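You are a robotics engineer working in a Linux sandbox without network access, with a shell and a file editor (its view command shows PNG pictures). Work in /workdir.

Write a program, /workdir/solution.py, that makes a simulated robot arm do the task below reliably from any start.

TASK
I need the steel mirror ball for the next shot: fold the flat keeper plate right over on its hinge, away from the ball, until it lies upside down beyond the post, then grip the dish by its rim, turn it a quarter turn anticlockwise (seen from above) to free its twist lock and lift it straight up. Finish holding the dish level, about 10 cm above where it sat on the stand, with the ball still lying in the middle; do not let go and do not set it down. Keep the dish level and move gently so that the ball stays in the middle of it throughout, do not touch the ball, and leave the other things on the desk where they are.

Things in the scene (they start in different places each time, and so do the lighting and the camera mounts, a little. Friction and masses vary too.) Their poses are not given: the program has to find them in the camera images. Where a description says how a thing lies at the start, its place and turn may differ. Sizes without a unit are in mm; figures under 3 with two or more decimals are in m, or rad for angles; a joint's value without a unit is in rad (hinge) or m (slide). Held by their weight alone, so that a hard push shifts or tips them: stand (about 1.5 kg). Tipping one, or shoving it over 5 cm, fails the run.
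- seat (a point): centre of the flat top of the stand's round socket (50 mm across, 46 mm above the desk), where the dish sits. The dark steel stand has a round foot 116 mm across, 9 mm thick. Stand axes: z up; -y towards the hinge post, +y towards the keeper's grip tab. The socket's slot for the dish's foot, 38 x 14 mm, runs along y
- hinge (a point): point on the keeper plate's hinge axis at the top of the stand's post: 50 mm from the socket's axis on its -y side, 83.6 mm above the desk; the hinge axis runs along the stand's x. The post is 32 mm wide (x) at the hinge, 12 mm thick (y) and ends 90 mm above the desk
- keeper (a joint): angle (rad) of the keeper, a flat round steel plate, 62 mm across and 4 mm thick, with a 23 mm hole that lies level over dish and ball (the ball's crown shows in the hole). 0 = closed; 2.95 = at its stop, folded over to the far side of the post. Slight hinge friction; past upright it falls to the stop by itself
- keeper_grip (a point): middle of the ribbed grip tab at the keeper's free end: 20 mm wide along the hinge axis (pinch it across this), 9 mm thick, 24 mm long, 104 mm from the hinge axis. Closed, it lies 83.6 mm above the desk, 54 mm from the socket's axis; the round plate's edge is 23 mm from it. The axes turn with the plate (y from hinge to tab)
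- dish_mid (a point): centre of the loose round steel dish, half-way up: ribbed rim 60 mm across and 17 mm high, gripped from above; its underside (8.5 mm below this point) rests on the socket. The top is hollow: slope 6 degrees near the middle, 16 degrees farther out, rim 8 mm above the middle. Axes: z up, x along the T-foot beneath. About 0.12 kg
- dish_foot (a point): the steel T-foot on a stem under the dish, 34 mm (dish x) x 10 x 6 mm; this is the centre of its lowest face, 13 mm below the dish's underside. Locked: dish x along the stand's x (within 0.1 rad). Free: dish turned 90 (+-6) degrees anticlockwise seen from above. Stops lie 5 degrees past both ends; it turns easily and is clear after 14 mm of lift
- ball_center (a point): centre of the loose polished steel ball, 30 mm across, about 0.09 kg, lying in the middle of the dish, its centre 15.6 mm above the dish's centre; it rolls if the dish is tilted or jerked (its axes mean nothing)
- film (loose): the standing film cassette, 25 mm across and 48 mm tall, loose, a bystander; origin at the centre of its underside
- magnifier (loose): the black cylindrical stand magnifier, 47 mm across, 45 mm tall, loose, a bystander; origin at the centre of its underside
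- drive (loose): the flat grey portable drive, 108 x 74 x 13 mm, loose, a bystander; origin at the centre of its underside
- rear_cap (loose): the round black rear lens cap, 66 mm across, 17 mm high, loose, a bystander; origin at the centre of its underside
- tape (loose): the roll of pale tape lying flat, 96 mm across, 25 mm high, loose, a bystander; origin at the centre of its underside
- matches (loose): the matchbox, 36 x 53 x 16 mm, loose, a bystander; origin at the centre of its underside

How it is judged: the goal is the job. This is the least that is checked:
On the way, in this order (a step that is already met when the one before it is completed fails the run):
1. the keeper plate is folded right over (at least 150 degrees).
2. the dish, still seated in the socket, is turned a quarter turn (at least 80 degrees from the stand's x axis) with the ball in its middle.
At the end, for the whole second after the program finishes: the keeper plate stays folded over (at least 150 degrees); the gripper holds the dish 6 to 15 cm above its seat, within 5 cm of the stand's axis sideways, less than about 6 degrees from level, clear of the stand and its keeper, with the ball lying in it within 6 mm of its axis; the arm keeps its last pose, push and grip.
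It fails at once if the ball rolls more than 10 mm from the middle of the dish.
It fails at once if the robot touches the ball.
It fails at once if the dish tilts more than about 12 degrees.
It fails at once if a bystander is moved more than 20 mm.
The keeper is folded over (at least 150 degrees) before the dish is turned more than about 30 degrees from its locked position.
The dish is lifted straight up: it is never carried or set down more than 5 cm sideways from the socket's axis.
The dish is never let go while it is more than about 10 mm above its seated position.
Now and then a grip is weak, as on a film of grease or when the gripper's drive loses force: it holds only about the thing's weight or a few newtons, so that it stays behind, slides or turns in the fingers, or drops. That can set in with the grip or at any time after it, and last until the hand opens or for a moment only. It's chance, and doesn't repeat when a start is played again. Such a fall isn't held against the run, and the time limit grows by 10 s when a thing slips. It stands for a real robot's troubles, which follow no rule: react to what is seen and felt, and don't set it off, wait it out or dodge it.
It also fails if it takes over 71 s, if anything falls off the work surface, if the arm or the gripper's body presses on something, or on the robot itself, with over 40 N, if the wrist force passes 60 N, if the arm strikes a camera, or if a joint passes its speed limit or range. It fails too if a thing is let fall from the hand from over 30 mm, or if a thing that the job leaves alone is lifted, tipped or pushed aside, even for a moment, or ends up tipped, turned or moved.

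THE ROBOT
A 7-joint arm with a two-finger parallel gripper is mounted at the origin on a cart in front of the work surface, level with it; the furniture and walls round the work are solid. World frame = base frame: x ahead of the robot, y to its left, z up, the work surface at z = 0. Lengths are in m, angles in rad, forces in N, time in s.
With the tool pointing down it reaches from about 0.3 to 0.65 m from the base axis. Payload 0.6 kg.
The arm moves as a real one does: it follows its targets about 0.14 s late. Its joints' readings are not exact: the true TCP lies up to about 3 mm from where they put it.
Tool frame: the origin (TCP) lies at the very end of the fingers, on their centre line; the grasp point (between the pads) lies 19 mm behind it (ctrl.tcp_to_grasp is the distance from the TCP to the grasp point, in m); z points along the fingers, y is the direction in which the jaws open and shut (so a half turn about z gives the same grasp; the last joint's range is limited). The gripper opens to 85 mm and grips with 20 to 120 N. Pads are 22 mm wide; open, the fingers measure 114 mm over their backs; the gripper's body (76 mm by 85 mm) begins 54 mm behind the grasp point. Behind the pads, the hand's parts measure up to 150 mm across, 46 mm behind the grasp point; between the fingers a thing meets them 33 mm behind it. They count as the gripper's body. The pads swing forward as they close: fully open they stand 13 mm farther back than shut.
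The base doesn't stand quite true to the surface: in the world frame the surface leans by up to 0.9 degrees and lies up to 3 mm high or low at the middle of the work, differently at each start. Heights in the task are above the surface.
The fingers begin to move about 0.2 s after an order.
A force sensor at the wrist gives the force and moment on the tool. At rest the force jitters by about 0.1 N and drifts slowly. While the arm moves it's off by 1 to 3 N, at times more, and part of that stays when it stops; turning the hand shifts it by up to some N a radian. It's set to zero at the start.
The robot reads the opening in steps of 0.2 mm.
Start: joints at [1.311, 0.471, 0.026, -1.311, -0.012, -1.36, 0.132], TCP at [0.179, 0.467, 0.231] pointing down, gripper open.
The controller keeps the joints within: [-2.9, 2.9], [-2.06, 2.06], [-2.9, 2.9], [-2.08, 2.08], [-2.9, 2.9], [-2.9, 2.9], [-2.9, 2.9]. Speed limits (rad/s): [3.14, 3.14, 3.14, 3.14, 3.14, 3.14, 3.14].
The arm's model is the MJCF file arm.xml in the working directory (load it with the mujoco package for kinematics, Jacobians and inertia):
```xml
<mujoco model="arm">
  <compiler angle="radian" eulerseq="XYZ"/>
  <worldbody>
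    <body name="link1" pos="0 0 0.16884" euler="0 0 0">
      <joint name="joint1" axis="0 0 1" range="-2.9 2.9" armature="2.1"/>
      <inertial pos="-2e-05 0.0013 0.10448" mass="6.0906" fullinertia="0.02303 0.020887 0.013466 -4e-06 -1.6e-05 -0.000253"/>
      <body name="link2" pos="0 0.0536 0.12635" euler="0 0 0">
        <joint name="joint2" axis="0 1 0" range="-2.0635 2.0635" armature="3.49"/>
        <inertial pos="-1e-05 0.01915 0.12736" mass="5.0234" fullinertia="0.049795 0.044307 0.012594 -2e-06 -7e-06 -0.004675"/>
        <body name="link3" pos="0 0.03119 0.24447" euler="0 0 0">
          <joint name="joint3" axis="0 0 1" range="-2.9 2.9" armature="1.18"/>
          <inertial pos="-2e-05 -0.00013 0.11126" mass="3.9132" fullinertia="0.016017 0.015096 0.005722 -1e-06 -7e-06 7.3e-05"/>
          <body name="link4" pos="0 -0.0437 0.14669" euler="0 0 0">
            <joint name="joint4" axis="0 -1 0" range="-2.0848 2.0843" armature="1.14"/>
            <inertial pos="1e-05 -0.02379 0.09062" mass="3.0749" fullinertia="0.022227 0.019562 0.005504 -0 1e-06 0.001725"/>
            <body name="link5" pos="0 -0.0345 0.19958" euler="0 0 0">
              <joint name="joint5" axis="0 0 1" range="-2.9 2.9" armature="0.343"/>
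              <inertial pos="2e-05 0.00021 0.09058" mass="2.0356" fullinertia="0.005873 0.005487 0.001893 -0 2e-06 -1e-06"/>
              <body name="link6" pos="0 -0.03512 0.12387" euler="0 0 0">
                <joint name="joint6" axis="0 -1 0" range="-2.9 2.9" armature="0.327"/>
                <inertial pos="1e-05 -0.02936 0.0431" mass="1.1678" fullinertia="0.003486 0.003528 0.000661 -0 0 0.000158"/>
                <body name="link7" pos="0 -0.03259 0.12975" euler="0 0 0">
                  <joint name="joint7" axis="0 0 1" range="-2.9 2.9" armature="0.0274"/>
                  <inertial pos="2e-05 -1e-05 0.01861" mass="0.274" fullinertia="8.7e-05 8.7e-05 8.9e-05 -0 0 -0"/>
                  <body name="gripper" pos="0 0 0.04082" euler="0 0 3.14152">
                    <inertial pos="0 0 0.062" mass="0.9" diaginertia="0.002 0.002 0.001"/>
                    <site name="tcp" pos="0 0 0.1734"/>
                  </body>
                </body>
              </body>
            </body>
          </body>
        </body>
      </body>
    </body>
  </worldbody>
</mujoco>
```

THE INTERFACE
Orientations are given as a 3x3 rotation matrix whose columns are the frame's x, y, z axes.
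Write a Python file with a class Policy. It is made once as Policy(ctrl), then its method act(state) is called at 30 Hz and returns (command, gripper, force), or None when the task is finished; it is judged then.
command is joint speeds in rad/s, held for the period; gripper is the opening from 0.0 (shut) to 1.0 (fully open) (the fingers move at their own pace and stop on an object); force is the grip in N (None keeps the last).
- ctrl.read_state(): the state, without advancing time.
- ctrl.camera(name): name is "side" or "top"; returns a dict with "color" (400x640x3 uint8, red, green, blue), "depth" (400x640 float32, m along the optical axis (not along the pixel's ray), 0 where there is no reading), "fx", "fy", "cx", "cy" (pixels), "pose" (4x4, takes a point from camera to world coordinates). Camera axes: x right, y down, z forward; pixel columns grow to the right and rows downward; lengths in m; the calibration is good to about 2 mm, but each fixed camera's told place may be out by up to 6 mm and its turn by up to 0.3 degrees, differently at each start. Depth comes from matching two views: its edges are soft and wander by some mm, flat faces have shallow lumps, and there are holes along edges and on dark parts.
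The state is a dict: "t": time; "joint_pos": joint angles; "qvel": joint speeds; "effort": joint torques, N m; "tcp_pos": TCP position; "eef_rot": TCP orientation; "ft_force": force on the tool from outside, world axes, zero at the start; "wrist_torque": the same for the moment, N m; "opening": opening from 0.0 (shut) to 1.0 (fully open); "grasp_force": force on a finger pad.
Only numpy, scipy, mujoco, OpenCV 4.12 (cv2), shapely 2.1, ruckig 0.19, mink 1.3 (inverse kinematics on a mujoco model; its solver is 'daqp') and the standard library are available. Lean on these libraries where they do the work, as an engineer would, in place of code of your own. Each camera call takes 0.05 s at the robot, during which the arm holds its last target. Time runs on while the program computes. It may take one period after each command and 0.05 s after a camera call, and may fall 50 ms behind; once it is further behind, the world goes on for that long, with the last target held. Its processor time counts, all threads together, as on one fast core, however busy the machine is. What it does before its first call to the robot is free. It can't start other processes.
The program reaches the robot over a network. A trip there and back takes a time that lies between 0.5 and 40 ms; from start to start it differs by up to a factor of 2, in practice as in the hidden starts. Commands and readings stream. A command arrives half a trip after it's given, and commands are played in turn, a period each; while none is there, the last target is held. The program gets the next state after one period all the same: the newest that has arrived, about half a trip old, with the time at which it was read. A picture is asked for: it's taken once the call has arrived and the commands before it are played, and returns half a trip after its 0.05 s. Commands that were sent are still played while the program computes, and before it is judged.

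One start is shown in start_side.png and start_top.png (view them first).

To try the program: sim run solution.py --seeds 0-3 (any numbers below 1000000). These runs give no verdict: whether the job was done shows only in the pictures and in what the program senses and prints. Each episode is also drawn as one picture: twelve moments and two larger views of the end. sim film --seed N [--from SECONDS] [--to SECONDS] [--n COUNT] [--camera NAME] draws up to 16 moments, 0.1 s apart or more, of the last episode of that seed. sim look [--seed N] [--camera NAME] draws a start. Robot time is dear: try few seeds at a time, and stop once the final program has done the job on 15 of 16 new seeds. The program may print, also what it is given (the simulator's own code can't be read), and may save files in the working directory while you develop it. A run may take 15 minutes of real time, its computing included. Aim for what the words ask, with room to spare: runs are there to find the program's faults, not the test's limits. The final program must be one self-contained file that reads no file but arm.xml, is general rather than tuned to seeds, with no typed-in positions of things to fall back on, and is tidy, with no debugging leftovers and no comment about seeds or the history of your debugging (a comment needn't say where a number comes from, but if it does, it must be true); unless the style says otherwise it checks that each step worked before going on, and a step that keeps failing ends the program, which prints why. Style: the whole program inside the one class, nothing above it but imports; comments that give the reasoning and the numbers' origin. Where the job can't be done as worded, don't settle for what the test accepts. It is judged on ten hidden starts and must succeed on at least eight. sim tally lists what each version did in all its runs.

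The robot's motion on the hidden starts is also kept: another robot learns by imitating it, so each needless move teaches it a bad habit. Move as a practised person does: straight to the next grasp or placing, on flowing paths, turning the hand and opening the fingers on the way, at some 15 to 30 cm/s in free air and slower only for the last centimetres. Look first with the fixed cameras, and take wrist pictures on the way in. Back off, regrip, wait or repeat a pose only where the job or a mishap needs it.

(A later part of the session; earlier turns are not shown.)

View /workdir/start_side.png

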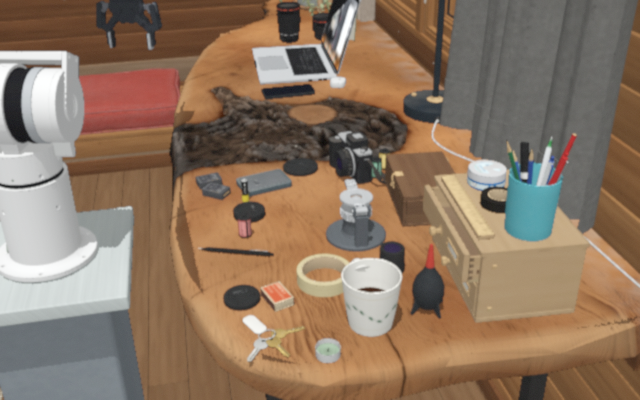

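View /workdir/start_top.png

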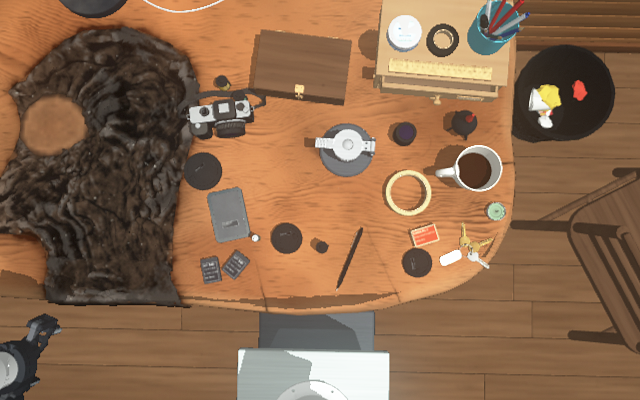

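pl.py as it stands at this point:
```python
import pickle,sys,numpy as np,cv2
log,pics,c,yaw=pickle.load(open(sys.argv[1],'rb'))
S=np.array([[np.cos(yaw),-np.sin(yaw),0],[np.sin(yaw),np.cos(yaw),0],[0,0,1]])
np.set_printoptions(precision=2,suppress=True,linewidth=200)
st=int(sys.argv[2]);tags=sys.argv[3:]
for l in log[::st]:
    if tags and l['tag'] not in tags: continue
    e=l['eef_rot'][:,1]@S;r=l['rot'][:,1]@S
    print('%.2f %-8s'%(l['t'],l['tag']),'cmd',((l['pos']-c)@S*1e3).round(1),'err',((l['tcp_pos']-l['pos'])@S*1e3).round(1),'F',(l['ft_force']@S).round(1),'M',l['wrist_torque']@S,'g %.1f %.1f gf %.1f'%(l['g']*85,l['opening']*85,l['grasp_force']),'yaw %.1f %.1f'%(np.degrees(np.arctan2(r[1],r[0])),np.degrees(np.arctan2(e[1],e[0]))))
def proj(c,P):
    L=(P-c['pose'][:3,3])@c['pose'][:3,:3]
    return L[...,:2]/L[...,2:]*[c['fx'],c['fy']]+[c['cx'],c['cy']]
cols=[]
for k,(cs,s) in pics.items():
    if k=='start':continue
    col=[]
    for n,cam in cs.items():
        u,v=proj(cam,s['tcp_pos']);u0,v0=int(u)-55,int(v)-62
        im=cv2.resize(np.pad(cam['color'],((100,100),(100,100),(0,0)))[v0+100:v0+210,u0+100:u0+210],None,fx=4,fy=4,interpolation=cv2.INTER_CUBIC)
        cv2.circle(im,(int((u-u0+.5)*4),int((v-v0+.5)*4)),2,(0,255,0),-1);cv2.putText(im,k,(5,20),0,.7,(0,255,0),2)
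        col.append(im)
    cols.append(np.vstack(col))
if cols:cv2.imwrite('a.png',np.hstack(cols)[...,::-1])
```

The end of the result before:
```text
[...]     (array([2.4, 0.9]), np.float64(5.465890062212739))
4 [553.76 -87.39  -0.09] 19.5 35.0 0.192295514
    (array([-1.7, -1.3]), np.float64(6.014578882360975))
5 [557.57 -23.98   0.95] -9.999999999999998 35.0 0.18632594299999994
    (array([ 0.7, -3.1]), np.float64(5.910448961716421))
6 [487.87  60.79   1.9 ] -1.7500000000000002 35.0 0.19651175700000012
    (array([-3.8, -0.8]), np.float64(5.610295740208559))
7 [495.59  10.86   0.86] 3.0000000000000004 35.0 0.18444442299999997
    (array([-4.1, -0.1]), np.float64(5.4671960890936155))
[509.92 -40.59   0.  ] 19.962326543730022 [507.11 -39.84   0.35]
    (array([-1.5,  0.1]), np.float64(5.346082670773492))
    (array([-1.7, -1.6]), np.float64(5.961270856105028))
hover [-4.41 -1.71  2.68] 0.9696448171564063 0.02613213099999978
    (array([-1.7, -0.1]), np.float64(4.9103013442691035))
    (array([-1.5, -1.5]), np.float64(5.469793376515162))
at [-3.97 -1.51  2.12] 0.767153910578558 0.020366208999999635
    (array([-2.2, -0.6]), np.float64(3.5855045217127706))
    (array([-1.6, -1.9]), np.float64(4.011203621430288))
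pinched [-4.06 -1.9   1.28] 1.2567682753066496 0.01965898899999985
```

```bash
cd /workdir; cat > hook.txt <<'E'


import pickle, os
_Base = Policy
class Policy(_Base):
    def __init__(s, c):
        s.log=[]; s.pics={}; s.notes=[]
        super().__init__(c)
    def tag(s):
        g=s.job; names=[]
        while g is not None and hasattr(g,'gi_code'):
            names.append(g.gi_code.co_name[:7]); g=g.gi_yieldfrom
        return '/'.join(names[2:] or names)
    def look(s,n):
        v=super().look(n); st=s.ctrl.read_state()
        s.pics['%s%.1f'%(n,st['t'])]=({n:{k:x for k,x in v.items() if k!='slope'}},st)
        return v
    def match_outline(s,v,o,r,*a,**k):
        x=super().match_outline(v,o,r,*a,**k)
        if r>5: s.notes.append('m %s %.1f'%(np.round(x[0],1),x[1]))
        return x
    def triangulate(s,d):
        r=super().triangulate(d); s.notes.append('tri %s %.1f'%(np.round(s.origin*1e3,1),r)); return r
    def act(s,st):
        r=super().act(st)
        if r is None:
            s.pics['end']=({n:s.ctrl.camera(n) for n in('top','side')},st)
            f='data/r%d.pkl'%len([f for f in os.listdir('data') if f[0]=='r'])
            yaw=np.arctan2(s.axes[1,0],s.axes[0,0])
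            pickle.dump((s.log,s.pics,s.origin,yaw),open(f,'wb')); print(f,'yaw %.1f'%np.degrees(yaw),'; '.join(s.notes))
        else: s.log.append(dict(st,pos=s.pos.copy(),rot=s.rot.copy(),q=s.arm.q.copy(),g=s.gap/.085,tag=s.tag()))
        return r
E
cat > go.sh <<'E'
cat solution.py hook.txt $2 > dev.py; sim run dev.py --seeds $1
E
sed -i "s/if tags and l\['tag'\] not in tags/if tags and not any(t in l['tag'] for t in tags)/; s/%-8s/%-16s/" pl.py
sh go.sh 1-1; python pl.py data/r0.pkl 3
```

```text
seed 1: ran (17.82 s)
  peaks (forces smoothed over 0.04 s; joint_speed as a share of its limit): {'wrist_N': 9.43, 'joint_speed': 0.5}
  printed:
    data/r0.pkl yaw 20.5 m [5.3 3.4] 5.8; tri [561.6  73.8  -2.3] 2.2; m [1.3 1.7] 6.0; m [-5.2  3. ] 6.2; tri [5.625e+02 6.630e+01 3.000e-01] 0.6
seed 1 drawn, picture: /workdir/pics/film_10_1.png
1 run
0.00 travel           cmd [-220.6  510.   225.3] err [-0.  0. -0.] F [0. 0. 0.] M [ 0.   -0.01  0.  ] g 55.0 85.0 gf 0.0 yaw -41.4 -41.4
0.21 travel           cmd [-220.1  509.1  225.3] err [-0.5  1.   0.1] F [-0.   0.2 -0.2] M [ 0.01  0.01 -0.01] g 55.0 85.0 gf 0.0 yaw -41.4 -41.4
0.31 travel           cmd [-218.1  505.4  225.3] err [-2.3  4.5  0.2] F [0.4 0.5 0. ] M [-0.01  0.    0.01] g 55.0 85.0 gf 0.0 yaw -41.4 -41.4
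0.41 travel           cmd [-213.8  497.6  225.3] err [-5.9 11.3  1.5] F [-0.3  0.9  0.6] M [0.04 0.03 0.01] g 55.0 72.8 gf 0.0 yaw -41.3 -41.3
0.51 travel           cmd [-207.1  485.4  225.2] err [-9.2 18.3  3.5] F [-0.2  1.6  1.2] M [0.03 0.02 0.  ] g 55.0 58.8 gf 0.0 yaw -41.0 -41.3
0.61 travel           cmd [-198.   468.9  225. ] err [-12.6  24.7   4.7] F [ 0.3  1.3 -0.4] M [0.03 0.02 0.  ] g 55.0 55.0 gf 0.0 yaw -40.5 -41.2
0.71 travel           cmd [-186.6  448.1  224.6] err [-15.8  31.5   5.8] F [-0.2  0.5 -1.6] M [0.01 0.04 0.01] g 55.0 55.0 gf 0.0 yaw -39.4 -40.8
0.81 travel           cmd [-173.2  423.7  223.9] err [-18.8  38.5   6.5] F [-0.2  0.3  0.5] M [0.04 0.03 0.  ] g 55.0 55.0 gf 0.0 yaw -37.6 -40.1
0.91 travel           cmd [-159.1  397.7  222.7] err [-20.8  42.2   7.4] F [ 0.1  1.9 -1.2] M [ 0.05  0.01 -0.02] g 55.0 55.0 gf 0.0 yaw -35.3 -38.8
1.01 travel           cmd [-144.9  371.6  221.2] err [-21.6  42.5   8.3] F [-1.  -0.4  1.2] M [ 0.03 -0.   -0.  ] g 55.0 55.0 gf 0.0 yaw -32.5 -36.9
1.11 travel           cmd [-130.7  345.5  219.2] err [-21.6  42.5   8.7] F [-0.8  1.2 -0.7] M [ 0.07 -0.02  0.01] g 55.0 55.0 gf 0.0 yaw -29.4 -34.5
1.21 travel           cmd [-116.7  319.3  216.7] err [-21.5  42.6   9.4] F [ 0.8  0.6 -1.5] M [ 0.11 -0.03  0.  ] g 55.0 55.0 gf 0.0 yaw -26.0 -31.6
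1.31 travel           cmd [-102.7  293.2  213.5] err [-21.5  42.6  10.1] F [-0.2  1.5  2.5] M [ 0.16 -0.04 -0.  ] g 55.0 55.0 gf 0.0 yaw -22.5 -28.4
1.41 travel           cmd [-88.8 267.2 209.7] err [-21.4  42.6  11. ] F [2.  0.6 0. ] M [ 0.21 -0.04  0.  ] g 55.0 55.0 gf 0.0 yaw -18.9 -25.0
1.51 travel           cmd [-75.1 241.2 205. ] err [-21.2  42.6  12.1] F [0.5 1.1 0.7] M [ 0.25 -0.04  0.01] g 55.0 55.0 gf 0.0 yaw -15.4 -21.5
1.61 travel           cmd [-61.6 215.3 199.3] err [-21.1  42.6  13.6] F [ 0.8  4.9 -1.6] M [ 0.32 -0.07 -0.01] g 55.0 55.0 gf 0.0 yaw -12.0 -17.9
1.71 travel           cmd [-48.3 189.6 192.2] err [-20.8  42.4  16. ] F [-0.4  0.8 -0.6] M [ 0.35 -0.08  0.01] g 55.0 55.0 gf 0.0 yaw -8.9 -14.5
1.81 travel           cmd [-35.5 164.2 183.4] err [-19.8  42.2  18.9] F [0.6 3.  2.2] M [ 0.38 -0.05 -0.  ] g 55.0 55.0 gf 0.0 yaw -6.1 -11.2
1.91 travel           cmd [-23.4 139.6 172.3] err [-18.9  41.3  22.2] F [2.  1.9 2. ] M [ 0.42 -0.03  0.01] g 55.0 55.0 gf 0.0 yaw -3.7 -8.2
2.01 travel           cmd [-12.9 117.6 158.9] err [-16.6  38.2  26.1] F [ 0.9  0.9 -0.1] M [ 0.44 -0.03 -0.01] g 55.0 55.0 gf 0.0 yaw -2.0 -5.5
2.11 travel           cmd [ -5.4 100.4 144.4] err [-12.5  31.4  28.9] F [0.5 1.9 0.3] M [ 0.45 -0.05  0.  ] g 55.0 55.0 gf 0.0 yaw -0.9 -3.4
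2.21 travel           cmd [ -1.   89.  130.1] err [-7.7 22.2 29.3] F [ 3.2  2.3 -0.6] M [ 0.46 -0.04  0.01] g 55.0 55.0 gf 0.0 yaw -0.3 -2.0
2.31 travel           cmd [  1.1  82.4 118.1] err [-3.4 13.2 26.8] F [2.4 0.3 1.2] M [ 0.46 -0.03  0.01] g 55.0 55.0 gf 0.0 yaw -0.1 -1.0
2.41 travel           cmd [  1.7  79.3 109.7] err [-0.4  6.3 21.6] F [1.  0.3 0.6] M [ 0.5  -0.02  0.  ] g 55.0 55.0 gf 0.0 yaw -0.0 -0.5
2.51 travel           cmd [  1.8  78.2 105.6] err [ 1.1  2.1 14.8] F [1.  2.  0.2] M [ 0.52 -0.   -0.  ] g 55.0 55.0 gf 0.0 yaw -0.0 -0.3
2.61 travel           cmd [  1.8  77.9 104.7] err [1.8 0.5 9.2] F [0.9 1.5 0.4] M [ 0.53 -0.   -0.01] g 55.0 55.0 gf 0.0 yaw -0.0 -0.1
2.71 hold             cmd [  1.8  77.9 104.7] err [2.3 0.1 6.8] F [0.8 1.  0.2] M [ 0.52  0.   -0.01] g 55.0 55.0 gf 0.0 yaw 0.0 -0.0
2.91 travel           cmd [  1.8  77.8 104.6] err [ 2.6 -0.1  6.7] F [0.6 1.4 0.1] M [ 0.52  0.01 -0.  ] g 40.0 55.0 gf 0.0 yaw 0.0 0.0
3.01 travel           cmd [  1.7  76.5 103.5] err [2.7 1.2 7.8] F [0.5 1.7 0.2] M [ 0.52  0.   -0.01] g 40.0 55.0 gf 0.0 yaw 0.0 0.0
3.11 travel           cmd [  1.3  72.3 100. ] err [ 3.   4.9 10.8] F [0.8 1.3 0.1] M [ 0.53  0.   -0.01] g 40.0 51.5 gf 0.0 yaw 0.0 0.0
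3.21 travel           cmd [ 0.8 65.6 94. ] err [ 3.5  9.4 14.7] F [ 1.6  1.1 -0.5] M [0.53 0.01 0.  ] g 40.0 40.3 gf 0.0 yaw 0.0 0.0
3.31 travel           cmd [ 0.4 58.3 87. ] err [ 3.5 11.3 17.2] F [0.7 2.4 0.2] M [ 0.52 -0.   -0.01] g 40.0 40.0 gf 0.0 yaw 0.0 0.0
3.41 travel           cmd [ 0.1 52.2 80.4] err [ 3.   9.8 17.3] F [1.5 0.7 0.7] M [ 0.52 -0.   -0.01] g 40.0 40.0 gf 0.0 yaw 0.0 -0.0
3.51 travel           cmd [ 0.  48.8 76.1] err [ 2.4  5.9 14.7] F [-0.   1.6  0.4] M [ 0.51  0.01 -0.  ] g 40.0 40.0 gf 0.0 yaw 0.0 -0.1
3.61 travel           cmd [ 0.  47.8 74.7] err [ 2.   1.6 10.1] F [ 1.1  1.  -1.3] M [ 0.51 -0.01 -0.01] g 40.0 40.0 gf 0.0 yaw 0.0 -0.1
3.71 close_o          cmd [-0.  47.7 74.6] err [ 2.1 -0.6  7.1] F [ 0.9  1.2 -0.6] M [ 0.51  0.01 -0.01] g 37.7 40.0 gf 0.0 yaw 0.0 -0.1
3.81 close_o          cmd [-0.  47.7 74.6] err [ 2.5 -0.8  6.5] F [ 0.9  1.7 -0.3] M [0.53 0.01 0.  ] g 30.7 40.0 gf 0.0 yaw 0.0 -0.0
3.91 close_o          cmd [-0.  47.7 74.6] err [ 2.8 -0.7  6.5] F [0.7 1.8 0.2] M [ 0.53 -0.01 -0.  ] g 25.0 40.0 gf 0.0 yaw 0.0 -0.0
4.01 close_o          cmd [-0.  47.7 74.6] err [ 2.6 -0.7  6.4] F [ 0.8  1.8 -0. ] M [ 0.51  0.02 -0.02] g 22.0 33.4 gf 0.0 yaw 0.0 -0.0
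4.11 close_o          cmd [-0.  47.7 74.6] err [ 2.7 -0.7  6.4] F [ 1.1  1.7 -0. ] M [ 0.53  0.   -0.  ] g 19.0 26.4 gf 0.0 yaw 0.0 -0.0
4.21 close_o          cmd [-0.  47.7 74.6] err [ 2.5 -0.8  6.4] F [-0.4  1.7  0.5] M [ 0.52  0.18 -0.12] g 16.0 23.2 gf 0.4 yaw 0.0 -0.0
4.31 close_o          cmd [-0.1 47.7 74.6] err [ 2.4 -0.8  6.3] F [-0.3  2.2  1.3] M [ 0.51  0.25 -0.18] g 13.0 20.0 gf 0.8 yaw 0.0 -0.0
4.41 swing_k          cmd [-0.1 47.7 74.8] err [ 2.4 -0.7  6.2] F [-1.4  3.4  3.1] M [ 0.49  0.4  -0.34] g 13.0 19.2 gf 21.6 yaw 0.0 -0.1
4.51 swing_k          cmd [-0.1 47.7 76.2] err [ 2.3 -0.7  4.7] F [-1.1  3.1  2.4] M [ 0.49  0.37 -0.32] g 13.0 19.2 gf 21.5 yaw 0.0 -0.1
4.61 swing_k          cmd [-0.1 47.6 79.9] err [ 2.3 -0.7  1. ] F [-0.9  3.3  1.9] M [ 0.63  0.33 -0.35] g 13.0 19.2 gf 21.5 yaw 0.0 0.0
4.71 swing_k          cmd [-0.1 47.3 86.1] err [ 2.1 -0.3 -4.1] F [ 1.8  0.5 -1.6] M [ 0.69 -0.12  0.01] g 13.0 19.2 gf 21.1 yaw 0.0 0.1
4.81 swing_k          cmd [-0.1 46.1 94.6] err [ 2.   0.7 -8.2] F [ 1.8  0.8 -2.1] M [ 0.95 -0.11  0.03] g 13.0 19.2 gf 20.9 yaw 0.0 0.1
4.91 swing_k          cmd [ -0.1  43.5 105.3] err [  1.9   2.4 -11.2] F [ 1.1 -0.  -3.3] M [ 0.79 -0.07  0.03] g 13.0 19.2 gf 20.9 yaw 0.0 0.0
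5.01 swing_k          cmd [ -0.1  38.8 117.8] err [  1.8   5.2 -13.7] F [ 0.9 -0.3 -2.3] M [ 0.73 -0.07  0.02] g 13.0 19.2 gf 20.9 yaw 0.0 0.0
5.11 swing_k          cmd [ -0.1  31.9 130.5] err [  1.7   8.8 -15.1] F [ 1.7 -0.  -3.2] M [ 0.72 -0.08  0.06] g 13.0 19.2 gf 21.0 yaw 0.0 0.0
5.21 swing_k          cmd [ -0.1  23.  142.1] err [  1.5  12.1 -14.1] F [ 2.1  0.  -3.9] M [ 0.72 -0.09  0.06] g 13.0 19.2 gf 21.2 yaw 0.0 -0.0
5.31 swing_k          cmd [ -0.1  12.4 152.3] err [  1.4  14.9 -11.7] F [ 1.2  0.1 -3.9] M [ 0.73 -0.13  0.08] g 13.0 19.2 gf 21.2 yaw 0.0 -0.0
5.41 swing_k          cmd [ -0.1   0.5 160.8] err [ 1.2 17.4 -9. ] F [ 1.  -0.2 -5.8] M [ 0.76 -0.19  0.1 ] g 13.0 19.2 gf 21.2 yaw 0.0 -0.0
5.51 swing_k          cmd [ -0.1 -12.6 167.5] err [ 1.1 19.6 -6.1] F [ 2.7  0.4 -4.1] M [ 0.81 -0.27  0.13] g 13.0 19.2 gf 21.0 yaw 0.0 -0.0
5.61 swing_k          cmd [ -0.  -26.4 172.2] err [ 1.  21.4 -2.9] F [ 3.4  1.8 -5.1] M [ 0.84 -0.32  0.13] g 13.0 19.2 gf 20.7 yaw 0.0 -0.0
5.71 swing_k          cmd [  0.  -40.8 174.8] err [ 0.7 22.7  0.6] F [ 1.8  1.5 -6.2] M [ 0.88 -0.26  0.07] g 13.0 19.2 gf 20.5 yaw 0.0 -0.0
5.81 swing_k          cmd [  0.  -55.5 175.4] err [ 0.7 23.6  4.2] F [ 1.6  2.2 -3.5] M [ 0.9  -0.2   0.05] g 13.0 19.2 gf 20.2 yaw 0.0 -0.0
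5.91 swing_k          cmd [  0.  -70.1 173.7] err [ 0.3 23.8  8.2] F [ 1.   3.9 -5. ] M [ 0.92 -0.05 -0.01] g 13.0 19.2 gf 19.6 yaw 0.0 -0.1
6.01 swing_k          cmd [  0.  -84.3 170.1] err [ 0.2 23.2 12.4] F [ 0.9  2.8 -1.7] M [ 0.83  0.02 -0.  ] g 13.0 19.2 gf 19.6 yaw 0.0 -0.1
6.11 swing_k          cmd [  0.  -97.9 164.6] err [ 0.3 22.  16.3] F [ 1.2  4.1 -0.3] M [ 0.71  0.08 -0.02] g 13.0 19.2 gf 19.5 yaw 0.0 -0.1
6.21 swing_k          cmd [   0.  -110.6  157.1] err [ 0.4 20.1 20.2] F [0.6 2.7 1.9] M [ 0.53  0.09 -0.01] g 13.0 19.2 gf 19.5 yaw 0.0 -0.1
6.31 swing_k          cmd [   0.  -122.1  147.8] err [ 0.4 17.5 23.8] F [0.7 0.9 1.6] M [ 0.31  0.11 -0.02] g 13.0 19.0 gf 19.5 yaw 0.0 -0.1
6.41 swing_k          cmd [   0.  -132.1  137. ] err [ 0.4 14.3 27.1] F [1.5 0.9 4.6] M [ 0.05  0.14 -0.03] g 13.0 19.0 gf 19.4 yaw 0.0 -0.1
6.51 swing_k          cmd [   0.  -140.2  125.7] err [ 0.4 10.3 29. ] F [ 0.5 -1.8  4.1] M [-0.23  0.1  -0.01] g 13.0 19.0 gf 19.4 yaw 0.0 -0.1
6.61 swing_k          cmd [   0.  -146.   115.3] err [ 0.3  5.4 28.8] F [ 0.4 -2.2  3.1] M [-0.46  0.01 -0.02] g 13.0 19.0 gf 19.4 yaw 0.0 -0.2
6.71 swing_k          cmd [   0.  -149.9  106.6] err [ 0.1  1.  26.3] F [-1.2 -5.   5.9] M [-0.65 -0.05 -0.01] g 13.0 19.0 gf 19.5 yaw 0.0 -0.2
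6.81 swing_k          cmd [   0.  -152.3  100. ] err [-0.2 -1.4 22.3] F [ 0.8 -3.   2.1] M [-0.66  0.01 -0.02] g 13.0 19.0 gf 19.5 yaw 0.0 -0.3
6.91 swing_k          cmd [   0.  -153.7   95.7] err [-0.1 -1.6 16.9] F [-0.1 -2.5  1.5] M [-0.51  0.02 -0.01] g 13.0 19.0 gf 19.5 yaw 0.0 -0.2
7.01 swing_k          cmd [   0.  -154.3   93.6] err [ 0.3 -1.5 12. ] F [ 0.2 -2.3  1.6] M [-0.47  0.03 -0.  ] g 13.0 19.0 gf 19.5 yaw 0.0 -0.1
7.11 swing_k          cmd [   0.  -154.6   93.2] err [ 0.7 -1.8  8.8] F [ 0.4 -1.6  2.1] M [-0.48  0.09  0.01] g 13.0 19.0 gf 19.5 yaw 0.0 -0.1
7.21 swing_k/hold     cmd [   0.  -154.7   93.2] err [ 0.9 -2.   7.4] F [-0.1 -2.4  1.6] M [-0.44  0.13  0.02] g 13.0 19.0 gf 19.5 yaw 0.0 -0.0
7.31 release          cmd [   0.  -154.7   93.2] err [ 1.3 -1.9  7.3] F [-0.1 -2.1  1.8] M [-0.42  0.15  0.03] g 45.0 19.0 gf 19.5 yaw 0.0 0.0
7.41 release          cmd [   0.  -154.7   93.2] err [ 1.4 -1.8  7.3] F [-0.2 -2.1  2.1] M [-0.38  0.16  0.03] g 45.0 19.0 gf 19.5 yaw 0.0 0.0
7.51 travel           cmd [   0.  -154.7   93.2] err [ 1.6 -1.3  7. ] F [0.2 0.2 0.9] M [ 0.01  0.01 -0.  ] g 45.0 22.6 gf 0.0 yaw -0.0 -0.0
7.61 travel           cmd [   0.  -154.7   94.1] err [2.1 0.4 5.2] F [ 1.1  1.1 -0.1] M [ 0.02  0.   -0.01] g 45.0 37.3 gf 0.0 yaw -0.0 0.1
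7.71 travel           cmd [   0.  -154.5   98.2] err [ 1.7 -0.9  1.5] F [1.1 0.2 0.3] M [-0.03  0.01 -0.01] g 45.0 44.9 gf 0.0 yaw -0.1 -0.0
7.81 travel           cmd [   0.  -153.1  106.9] err [ 1.3 -1.6 -6.4] F [1.  1.1 0.1] M [-0.   -0.   -0.02] g 45.0 44.9 gf 0.0 yaw -0.7 0.0
7.91 travel           cmd [   0.  -147.8  119.4] err [  0.6  -7.  -13.5] F [0.2 0.5 0. ] M [-0.01  0.01 -0.  ] g 45.0 44.9 gf 0.0 yaw -2.7 -0.4
8.01 travel           cmd [   0.  -135.5  131.9] err [  0.2 -18.6 -14.6] F [0.1 1.  0.7] M [-0.08  0.02 -0.02] g 85.0 44.9 gf 0.0 yaw -6.7 -1.7
8.11 travel           cmd [   0.  -117.8  140. ] err [  0.8 -29.5  -9. ] F [0.9 0.3 0.7] M [-0.07  0.   -0.01] g 85.0 44.9 gf 0.0 yaw -12.7 -4.6
8.21 travel           cmd [  0.  -98.6 143.9] err [  2.  -35.1  -0.5] F [ 1.6  1.5 -1.1] M [-0.05  0.   -0.  ] g 85.0 44.9 gf 0.0 yaw -19.7 -9.3
8.31 travel           cmd [  0.  -78.9 145. ] err [  1.5 -35.9   5.2] F [-0.7  2.5  1.2] M [-0.    0.04  0.  ] g 85.0 58.1 gf 0.0 yaw -27.1 -15.4
8.41 travel           cmd [  0.  -59.2 144.8] err [  1.6 -36.2   8.5] F [ 1.9 -1.1  1.5] M [-0.01  0.01 -0.  ] g 85.0 72.2 gf 0.0 yaw -34.2 -22.4
8.51 travel           cmd [  0.  -39.6 143.8] err [  1.7 -36.2  10.2] F [ 0.8 -0.  -0.3] M [-0.    0.02 -0.  ] g 85.0 84.3 gf 0.0 yaw -40.4 -29.5
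8.61 travel           cmd [  0.  -20.1 141.4] err [  1.7 -36.   12.2] F [ 0.8  1.8 -1.5] M [-0.    0.01  0.  ] g 85.0 85.0 gf 0.0 yaw -45.1 -36.2
8.71 travel           cmd [  0.   -1.9 134.4] err [  2.  -34.4  17.8] F [ 0.1 -0.3 -0.5] M [ 0.01  0.01 -0.01] g 85.0 85.0 gf 0.0 yaw -47.7 -41.9
8.81 travel           cmd [ -0.    0.  115.2] err [  2.6 -17.1  33.6] F [ 0.5 -0.9  0.6] M [0.01 0.04 0.  ] g 85.0 85.0 gf 0.0 yaw -48.0 -45.7
8.91 travel           cmd [ 0.   0.  95.6] err [ 4.7 -3.1 42.9] F [-1.3  2.3 -0.4] M [ 0.15 -0.02 -0.  ] g 85.0 85.0 gf 0.0 yaw -48.0 -47.2
9.01 travel           cmd [ 0.  0. 77.] err [ 3.7 -2.8 42.6] F [-0.9 -0.3 -1.6] M [-0.04  0.04 -0.01] g 85.0 85.0 gf 0.0 yaw -48.0 -47.9
9.11 travel           cmd [-0.  -0.  61.8] err [ 3.6 -1.7 37.7] F [-0.6 -0.   0. ] M [0.01 0.   0.  ] g 85.0 85.0 gf 0.0 yaw -48.0 -48.0
9.21 travel           cmd [ 0.   0.  51.4] err [ 3.5 -1.9 30.3] F [ 0.4 -0.2  1. ] M [-0.01  0.02  0.  ] g 85.0 85.0 gf 0.0 yaw -48.0 -48.1
9.31 travel           cmd [ 0.   0.  45.8] err [ 3.6 -1.5 22. ] F [ 0.6  0.4 -0.7] M [0.01 0.01 0.01] g 85.0 85.0 gf 0.0 yaw -48.0 -48.0
9.41 travel           cmd [ 0.   0.  44.1] err [ 3.3 -1.9 14.1] F [ 0.   0.6 -1.4] M [-0.03  0.02  0.01] g 85.0 85.0 gf 0.0 yaw -48.0 -48.0
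9.51 close_o          cmd [ 0.  0. 44.] err [ 2.9 -1.7  9.1] F [-0.1  0.2 -0.4] M [-0.    0.01 -0.  ] g 82.7 85.0 gf 0.0 yaw -48.0 -48.0
9.61 close_o          cmd [ 0.  0. 44.] err [ 3.1 -1.9  7.8] F [-0.   0.4  0.3] M [-0.    0.01  0.  ] g 75.7 85.0 gf 0.0 yaw -48.0 -48.0
9.71 close_o          cmd [ 0.  0. 44.] err [ 3.1 -2.   7.5] F [0.4 0.4 0.6] M [-0.01  0.01  0.  ] g 68.7 85.0 gf 0.0 yaw -48.0 -48.0
9.81 close_o          cmd [ 0.  0. 44.] err [ 2.8 -1.8  7.1] F [ 0.2 -0.   0.3] M [ 0.01 -0.01  0.01] g 64.3 78.4 gf 0.0 yaw -48.0 -48.0
9.91 close_o          cmd [-0.3  0.4 44. ] err [ 2.4 -1.2  6.8] F [-2.8  2.6  2.2] M [0.5  0.56 0.05] g 61.3 71.4 gf 1.6 yaw -48.0 -48.0
10.01 close_o          cmd [-0.5  0.6 44. ] err [ 2.8 -2.2  6.8] F [-0.7  1.2  1.9] M [0.36 0.26 0.01] g 58.3 65.4 gf 1.1 yaw -48.0 -48.0
10.11 close_o          cmd [-0.6  0.7 44. ] err [ 2.3 -1.8  6.3] F [-1.6  1.8  2.5] M [0.39 0.4  0.03] g 55.3 62.4 gf 1.2 yaw -48.0 -48.0
10.21 close_o          cmd [-0.9  1.  44. ] err [ 2.3 -1.9  6. ] F [-1.7  2.1  3.1] M [0.57 0.46 0.02] g 52.3 59.4 gf 1.5 yaw -48.0 -48.0
10.31 close_o          cmd [-1.1  1.3 44. ] err [ 3.  -2.7  6.6] F [-2.   2.   5.6] M [0.62 0.64 0.03] g 52.0 56.9 gf 32.3 yaw -48.0 -48.1
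10.41 turn_to          cmd [-1.3  1.3 44.9] err [ 3.2 -2.8  6. ] F [-2.3  2.5  9.5] M [0.76 0.69 0.04] g 52.0 55.8 gf 62.6 yaw -46.9 -48.1
10.51 turn_to          cmd [-1.4  1.3 45.6] err [ 3.2 -2.8  5.3] F [-0.3  1.2  5.3] M [ 0.47  0.32 -0.01] g 52.0 55.8 gf 62.3 yaw -44.0 -47.7
10.61 turn_to          cmd [-1.4  1.3 45.7] err [ 3.1 -3.   5.3] F [ 1.  -0.   0.7] M [ 0.15  0.06 -0.01] g 52.0 55.8 gf 63.1 yaw -39.4 -45.8
10.71 turn_to          cmd [-1.4  1.3 45.7] err [ 3.1 -3.1  5.4] F [ 0.3 -0.3  1.3] M [ 0.06 -0.01 -0.02] g 52.0 55.8 gf 63.3 yaw -33.7 -42.4
10.81 turn_to          cmd [-1.4  1.3 45.7] err [ 3.2 -3.   5.4] F [0.2 1.5 0. ] M [ 0.1  -0.01 -0.02] g 52.0 55.8 gf 63.3 yaw -27.9 -37.4
10.91 turn_to          cmd [-1.4  1.3 45.7] err [ 3.2 -3.1  5.4] F [1.1 0.9 1.2] M [ 0.07 -0.03 -0.01] g 52.0 55.8 gf 63.3 yaw -22.2 -31.9
11.01 turn_to          cmd [-1.4  1.3 45.7] err [ 3.2 -3.   5.4] F [0.3 0.3 0.6] M [ 0.09 -0.01 -0.03] g 52.0 55.8 gf 63.3 yaw -16.5 -26.2
11.11 turn_to          cmd [-1.4  1.3 45.7] err [ 3.2 -3.1  5.4] F [0.4 0.5 1.1] M [ 0.08 -0.02 -0.01] g 52.0 55.8 gf 63.4 yaw -10.8 -20.5
11.21 turn_to          cmd [-1.4  1.3 45.7] err [ 3.2 -3.1  5.4] F [0.8 0.6 1.3] M [ 0.09 -0.01 -0.02] g 52.0 55.8 gf 63.4 yaw -5.0 -14.8
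11.31 turn_to          cmd [-1.3  1.4 45.7] err [ 3.2 -3.1  5.4] F [1.2 2.3 1.4] M [ 0.1  -0.03 -0.01] g 52.0 55.8 gf 63.4 yaw 0.7 -9.0
11.41 turn_to          cmd [-1.3  1.4 45.7] err [ 3.4 -3.   5.5] F [ 3.   1.  -1.2] M [ 0.11 -0.28 -0.03] g 52.0 55.8 gf 63.3 yaw 6.4 -3.3
11.51 turn_to          cmd [-1.1  1.4 45.6] err [ 3.6 -2.8  5.6] F [ 4.1  0.3 -1.6] M [ 0.16 -0.64 -0.04] g 52.0 55.8 gf 63.5 yaw 12.2 2.4
11.61 turn_to          cmd [-1.   1.4 45.6] err [ 3.4 -2.8  5.6] F [ 2.4  1.7 -0.5] M [ 0.17 -0.51 -0.03] g 52.0 55.8 gf 63.6 yaw 17.9 8.2
11.71 turn_to          cmd [-0.8  1.4 45.6] err [ 3.3 -2.8  5.6] F [ 3.3  0.5 -0.7] M [ 0.14 -0.58 -0.04] g 52.0 55.8 gf 63.6 yaw 23.1 13.9
11.81 turn_to          cmd [-0.6  1.4 45.6] err [ 3.1 -2.8  5.7] F [ 3.6  1.8 -0.2] M [ 0.16 -0.52 -0.02] g 52.0 55.8 gf 63.6 yaw 27.3 19.4
11.91 turn_to          cmd [-0.4  1.5 45.6] err [ 3.3 -3.   5.8] F [3.3 2.2 0. ] M [ 0.14 -0.53 -0.04] g 52.0 55.8 gf 63.6 yaw 30.7 24.2
12.01 turn_to          cmd [-0.1  1.4 45.6] err [ 3.3 -2.9  6. ] F [ 4.3  0.1 -1.5] M [ 0.11 -0.53 -0.04] g 52.0 55.8 gf 63.6 yaw 33.5 28.1
12.11 turn_to          cmd [ 0.1  1.5 45.4] err [ 3.3 -2.9  6.2] F [ 3.5  1.9 -2.4] M [ 0.1  -0.44 -0.03] g 52.0 55.6 gf 63.7 yaw 35.8 31.4
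12.21 turn_to          cmd [ 0.3  1.7 45.3] err [ 3.3 -3.2  6.2] F [ 3.3  1.9 -0.3] M [ 0.1  -0.42 -0.05] g 52.0 55.6 gf 63.7 yaw 37.7 34.0
12.31 turn_to          cmd [ 0.5  1.8 45.3] err [ 3.4 -3.2  6.1] F [ 3.2  1.5 -0.4] M [ 0.12 -0.38 -0.04] g 52.0 55.6 gf 63.8 yaw 39.2 36.2
12.41 turn_to          cmd [ 0.6  1.8 45.3] err [ 3.4 -3.1  6.1] F [2.8 1.6 0. ] M [ 0.11 -0.45 -0.05] g 52.0 55.6 gf 63.8 yaw 40.4 38.0
12.51 turn_to          cmd [ 0.8  1.9 45.3] err [ 3.2 -2.9  6.3] F [3.6 2.  0.2] M [ 0.06 -0.62 -0.06] g 52.0 55.6 gf 63.7 yaw 41.5 39.4
12.61 turn_to          cmd [ 1.   2.  45.3] err [ 2.6 -2.7  6.4] F [ 3.5  1.7 -0.7] M [-0.01 -0.53 -0.05] g 52.0 55.6 gf 63.7 yaw 42.7 40.7
12.71 turn_to          cmd [ 1.2  2.  45.3] err [ 2.4 -2.6  6.4] F [ 3.1  0.9 -0.2] M [-0.04 -0.52 -0.06] g 52.0 55.6 gf 63.7 yaw 43.8 41.9
12.81 turn_to          cmd [ 1.4  2.  45.3] err [ 2.5 -2.3  6.4] F [ 3.6  1.5 -1.3] M [-0.04 -0.59 -0.06] g 52.0 55.6 gf 63.7 yaw 45.0 43.0
12.91 turn_to          cmd [ 1.7  2.1 45.3] err [ 2.1 -2.2  6.4] F [ 4.   1.3 -1.1] M [ 0.01 -0.53 -0.07] g 52.0 55.6 gf 63.7 yaw 46.1 44.2
13.01 turn_to          cmd [ 1.9  2.1 45.3] err [ 2.  -2.1  6.4] F [ 2.9  0.9 -0.3] M [ 0.08 -0.5  -0.06] g 52.0 55.6 gf 63.7 yaw 47.3 45.4
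13.11 turn_to          cmd [ 2.   2.3 45.3] err [ 2.1 -2.1  6.4] F [ 3.5  2.7 -0.6] M [ 0.13 -0.51 -0.06] g 52.0 55.6 gf 63.7 yaw 48.4 46.5
13.21 turn_to          cmd [ 2.3  2.5 45.3] err [ 2.1 -2.2  6.4] F [ 3.5  2.4 -0.1] M [ 0.17 -0.51 -0.09] g 52.0 55.6 gf 63.7 yaw 49.6 47.7
13.31 turn_to          cmd [ 2.4  2.7 45.3] err [ 1.6 -2.5  6.3] F [ 2.9  2.5 -0.6] M [ 0.14 -0.27 -0.11] g 52.0 55.6 gf 63.8 yaw 50.7 48.8
13.41 lift_di/travel   cmd [ 2.4  2.7 45.3] err [ 1.4 -2.5  6.3] F [ 1.2  1.6 -0.4] M [ 0.08 -0.09 -0.13] g 52.0 55.6 gf 63.8 yaw 51.1 49.9
13.51 lift_di/travel   cmd [ 2.4  2.7 45.3] err [ 1.5 -2.5  6.2] F [1.1 2.  0.3] M [ 0.05  0.02 -0.14] g 52.0 55.6 gf 63.9 yaw 50.6 50.7
13.61 lift_di/travel   cmd [ 2.4  2.7 45.3] err [ 1.5 -2.5  6.2] F [ 1.   1.6 -0.4] M [ 0.03  0.07 -0.13] g 52.0 55.6 gf 63.9 yaw 47.8 50.8
13.71 lift_di/travel   cmd [ 2.4  2.7 45.3] err [ 1.5 -2.5  6.2] F [ 0.6  1.7 -1.4] M [-0.01  0.06 -0.03] g 52.0 55.6 gf 63.8 yaw 45.7 49.3
13.81 lift_di/travel   cmd [ 2.4  2.7 45.3] err [ 1.5 -2.3  6.1] F [ 1.3  0.8 -1.3] M [ 0.02  0.05 -0.03] g 52.0 55.6 gf 63.8 yaw 45.5 47.1
13.91 lift_di/travel   cmd [ 2.4  2.7 45.3] err [ 1.5 -2.4  6.1] F [ 0.7  1.5 -1.4] M [-0.    0.06 -0.02] g 52.0 55.6 gf 63.8 yaw 45.5 45.9
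14.01 lift_di/travel   cmd [ 2.4  2.7 45.7] err [ 1.6 -2.3  5.8] F [ 0.9  1.4 -1.5] M [-0.01  0.05 -0.02] g 52.0 55.6 gf 63.8 yaw 45.5 45.6
14.11 lift_di/travel   cmd [ 2.4  2.7 46.8] err [ 1.7 -2.2  4.7] F [ 0.9  1.5 -1.4] M [ 0.    0.03 -0.03] g 52.0 55.6 gf 63.8 yaw 45.5 45.5
14.21 lift_di/travel   cmd [ 2.4  2.7 48.9] err [ 2.  -2.1  2.7] F [ 1.   1.6 -1.7] M [-0.01  0.02 -0.04] g 52.0 55.6 gf 63.8 yaw 45.5 45.5
14.31 lift_di/travel   cmd [ 2.4  2.7 52. ] err [ 1.6 -2.   0.5] F [ 0.7  1.6 -2.7] M [-0.01  0.02 -0.03] g 52.0 55.6 gf 63.9 yaw 45.5 45.5
14.41 lift_di/travel   cmd [ 2.4  2.7 56.1] err [ 1.9 -2.1 -0.5] F [ 1.1  2.1 -2.2] M [-0.02  0.   -0.03] g 52.0 55.6 gf 63.9 yaw 45.5 45.5
14.51 lift_di/travel   cmd [ 2.4  2.7 61.1] err [ 2.1 -2.2 -1.6] F [ 1.1  2.2 -3.2] M [-0.01 -0.   -0.03] g 52.0 55.6 gf 63.9 yaw 45.5 45.5
14.61 lift_di/travel   cmd [ 2.4  2.7 67.2] err [ 2.1 -2.1 -3. ] F [ 1.6  1.7 -2.6] M [-0.01  0.01 -0.05] g 52.0 55.6 gf 63.9 yaw 45.5 45.4
14.71 lift_di/travel   cmd [ 2.4  2.7 74.2] err [ 2.1 -2.  -4.5] F [ 1.3  1.9 -2.2] M [-0.    0.01 -0.03] g 52.0 55.6 gf 63.9 yaw 45.5 45.4
14.81 lift_di/travel   cmd [ 2.4  2.7 82.1] err [ 2.  -2.  -6.1] F [ 1.2  1.5 -3. ] M [-0.    0.   -0.02] g 52.0 55.6 gf 63.9 yaw 45.5 45.5
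14.91 lift_di/travel   cmd [ 2.4  2.7 90.8] err [ 2.  -2.  -7.4] F [ 1.   1.4 -1.8] M [ 0.01  0.01 -0.03] g 52.0 55.6 gf 63.9 yaw 45.5 45.5
15.01 lift_di/travel   cmd [ 2.4  2.7 99.8] err [ 1.9 -2.  -8. ] F [ 0.6  0.5 -1.8] M [-0.01  0.02 -0.02] g 52.0 55.6 gf 63.9 yaw 45.5 45.5
15.11 lift_di/travel   cmd [  2.4   2.7 108.5] err [ 1.9 -1.9 -7.9] F [ 0.4  0.6 -1.9] M [-0.    0.01 -0.03] g 52.0 55.6 gf 63.9 yaw 45.5 45.5
15.21 lift_di/travel   cmd [  2.4   2.7 116.4] err [ 1.8 -2.  -6.9] F [ 0.2  1.2 -3.4] M [-0.01 -0.   -0.03] g 52.0 55.6 gf 63.9 yaw 45.5 45.5
15.31 lift_di/travel   cmd [  2.4   2.7 123.4] err [ 1.7 -2.  -5.5] F [ 0.7  2.1 -3.3] M [-0.01  0.01 -0.03] g 52.0 55.6 gf 63.9 yaw 45.5 45.5
15.41 lift_di/travel   cmd [  2.4   2.7 129.5] err [ 1.6 -1.9 -4. ] F [ 1.6  1.3 -1.6] M [-0.01  0.01 -0.03] g 52.0 55.6 gf 63.9 yaw 45.5 45.5
15.51 lift_di/travel   cmd [  2.4   2.7 134.5] err [ 1.5 -1.8 -2.5] F [ 1.6  1.9 -2.4] M [-0.01  0.   -0.02] g 52.0 55.6 gf 63.9 yaw 45.5 45.5
15.61 lift_di/travel   cmd [  2.4   2.7 138.6] err [ 1.4 -1.8 -1. ] F [ 0.7  1.4 -2.8] M [-0.02  0.   -0.02] g 52.0 55.6 gf 63.9 yaw 45.5 45.5
15.71 lift_di/travel   cmd [  2.4   2.7 141.7] err [ 1.4 -1.8  0.6] F [ 0.4  1.7 -2.8] M [-0.02  0.   -0.03] g 52.0 55.6 gf 63.9 yaw 45.5 45.5
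15.81 lift_di/travel   cmd [  2.4   2.7 143.8] err [ 1.3 -1.8  2.2] F [ 1.3  1.7 -3. ] M [-0.01  0.   -0.03] g 52.0 55.6 gf 63.9 yaw 45.5 45.5
15.91 lift_di/travel   cmd [  2.4   2.7 144.9] err [ 1.3 -1.8  3.8] F [ 0.9  1.8 -2.6] M [-0.    0.01 -0.02] g 52.0 55.6 gf 63.9 yaw 45.5 45.5
16.01 lift_di/travel   cmd [  2.4   2.7 145.3] err [ 1.3 -1.8  5.2] F [ 0.7  1.  -2. ] M [ 0.    0.02 -0.03] g 52.0 55.6 gf 63.9 yaw 45.5 45.5
16.11 lift_di/hold     cmd [  2.4   2.7 145.3] err [ 1.2 -1.8  6. ] F [ 0.4  1.  -2.2] M [-0.01  0.02 -0.02] g 52.0 55.6 gf 63.9 yaw 45.5 45.5
16.21 lift_di/hold     cmd [  2.4   2.7 145.3] err [ 1.2 -1.8  6.2] F [ 0.6  1.3 -2.3] M [-0.01  0.02 -0.02] g 52.0 55.6 gf 63.9 yaw 45.5 45.5
16.31 lift_di/hold     cmd [  2.4   2.7 145.3] err [ 1.1 -1.8  6.2] F [ 0.7  1.4 -2.2] M [-0.    0.01 -0.03] g 52.0 55.6 gf 63.9 yaw 45.5 45.5
Traceback (most recent call last):
  File "/workdir/pl.py", line 23, in <module>
    if cols:cv2.imwrite('a.png',np.hstack(cols)[...,::-1])
                                ~~~~~~~~~^^^^^^
ValueError: all the input array dimensions except for the concatenation axis must match exactly, but along dimension 0, the array at index 0 has size 440 and the array at index 4 has size 880
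```

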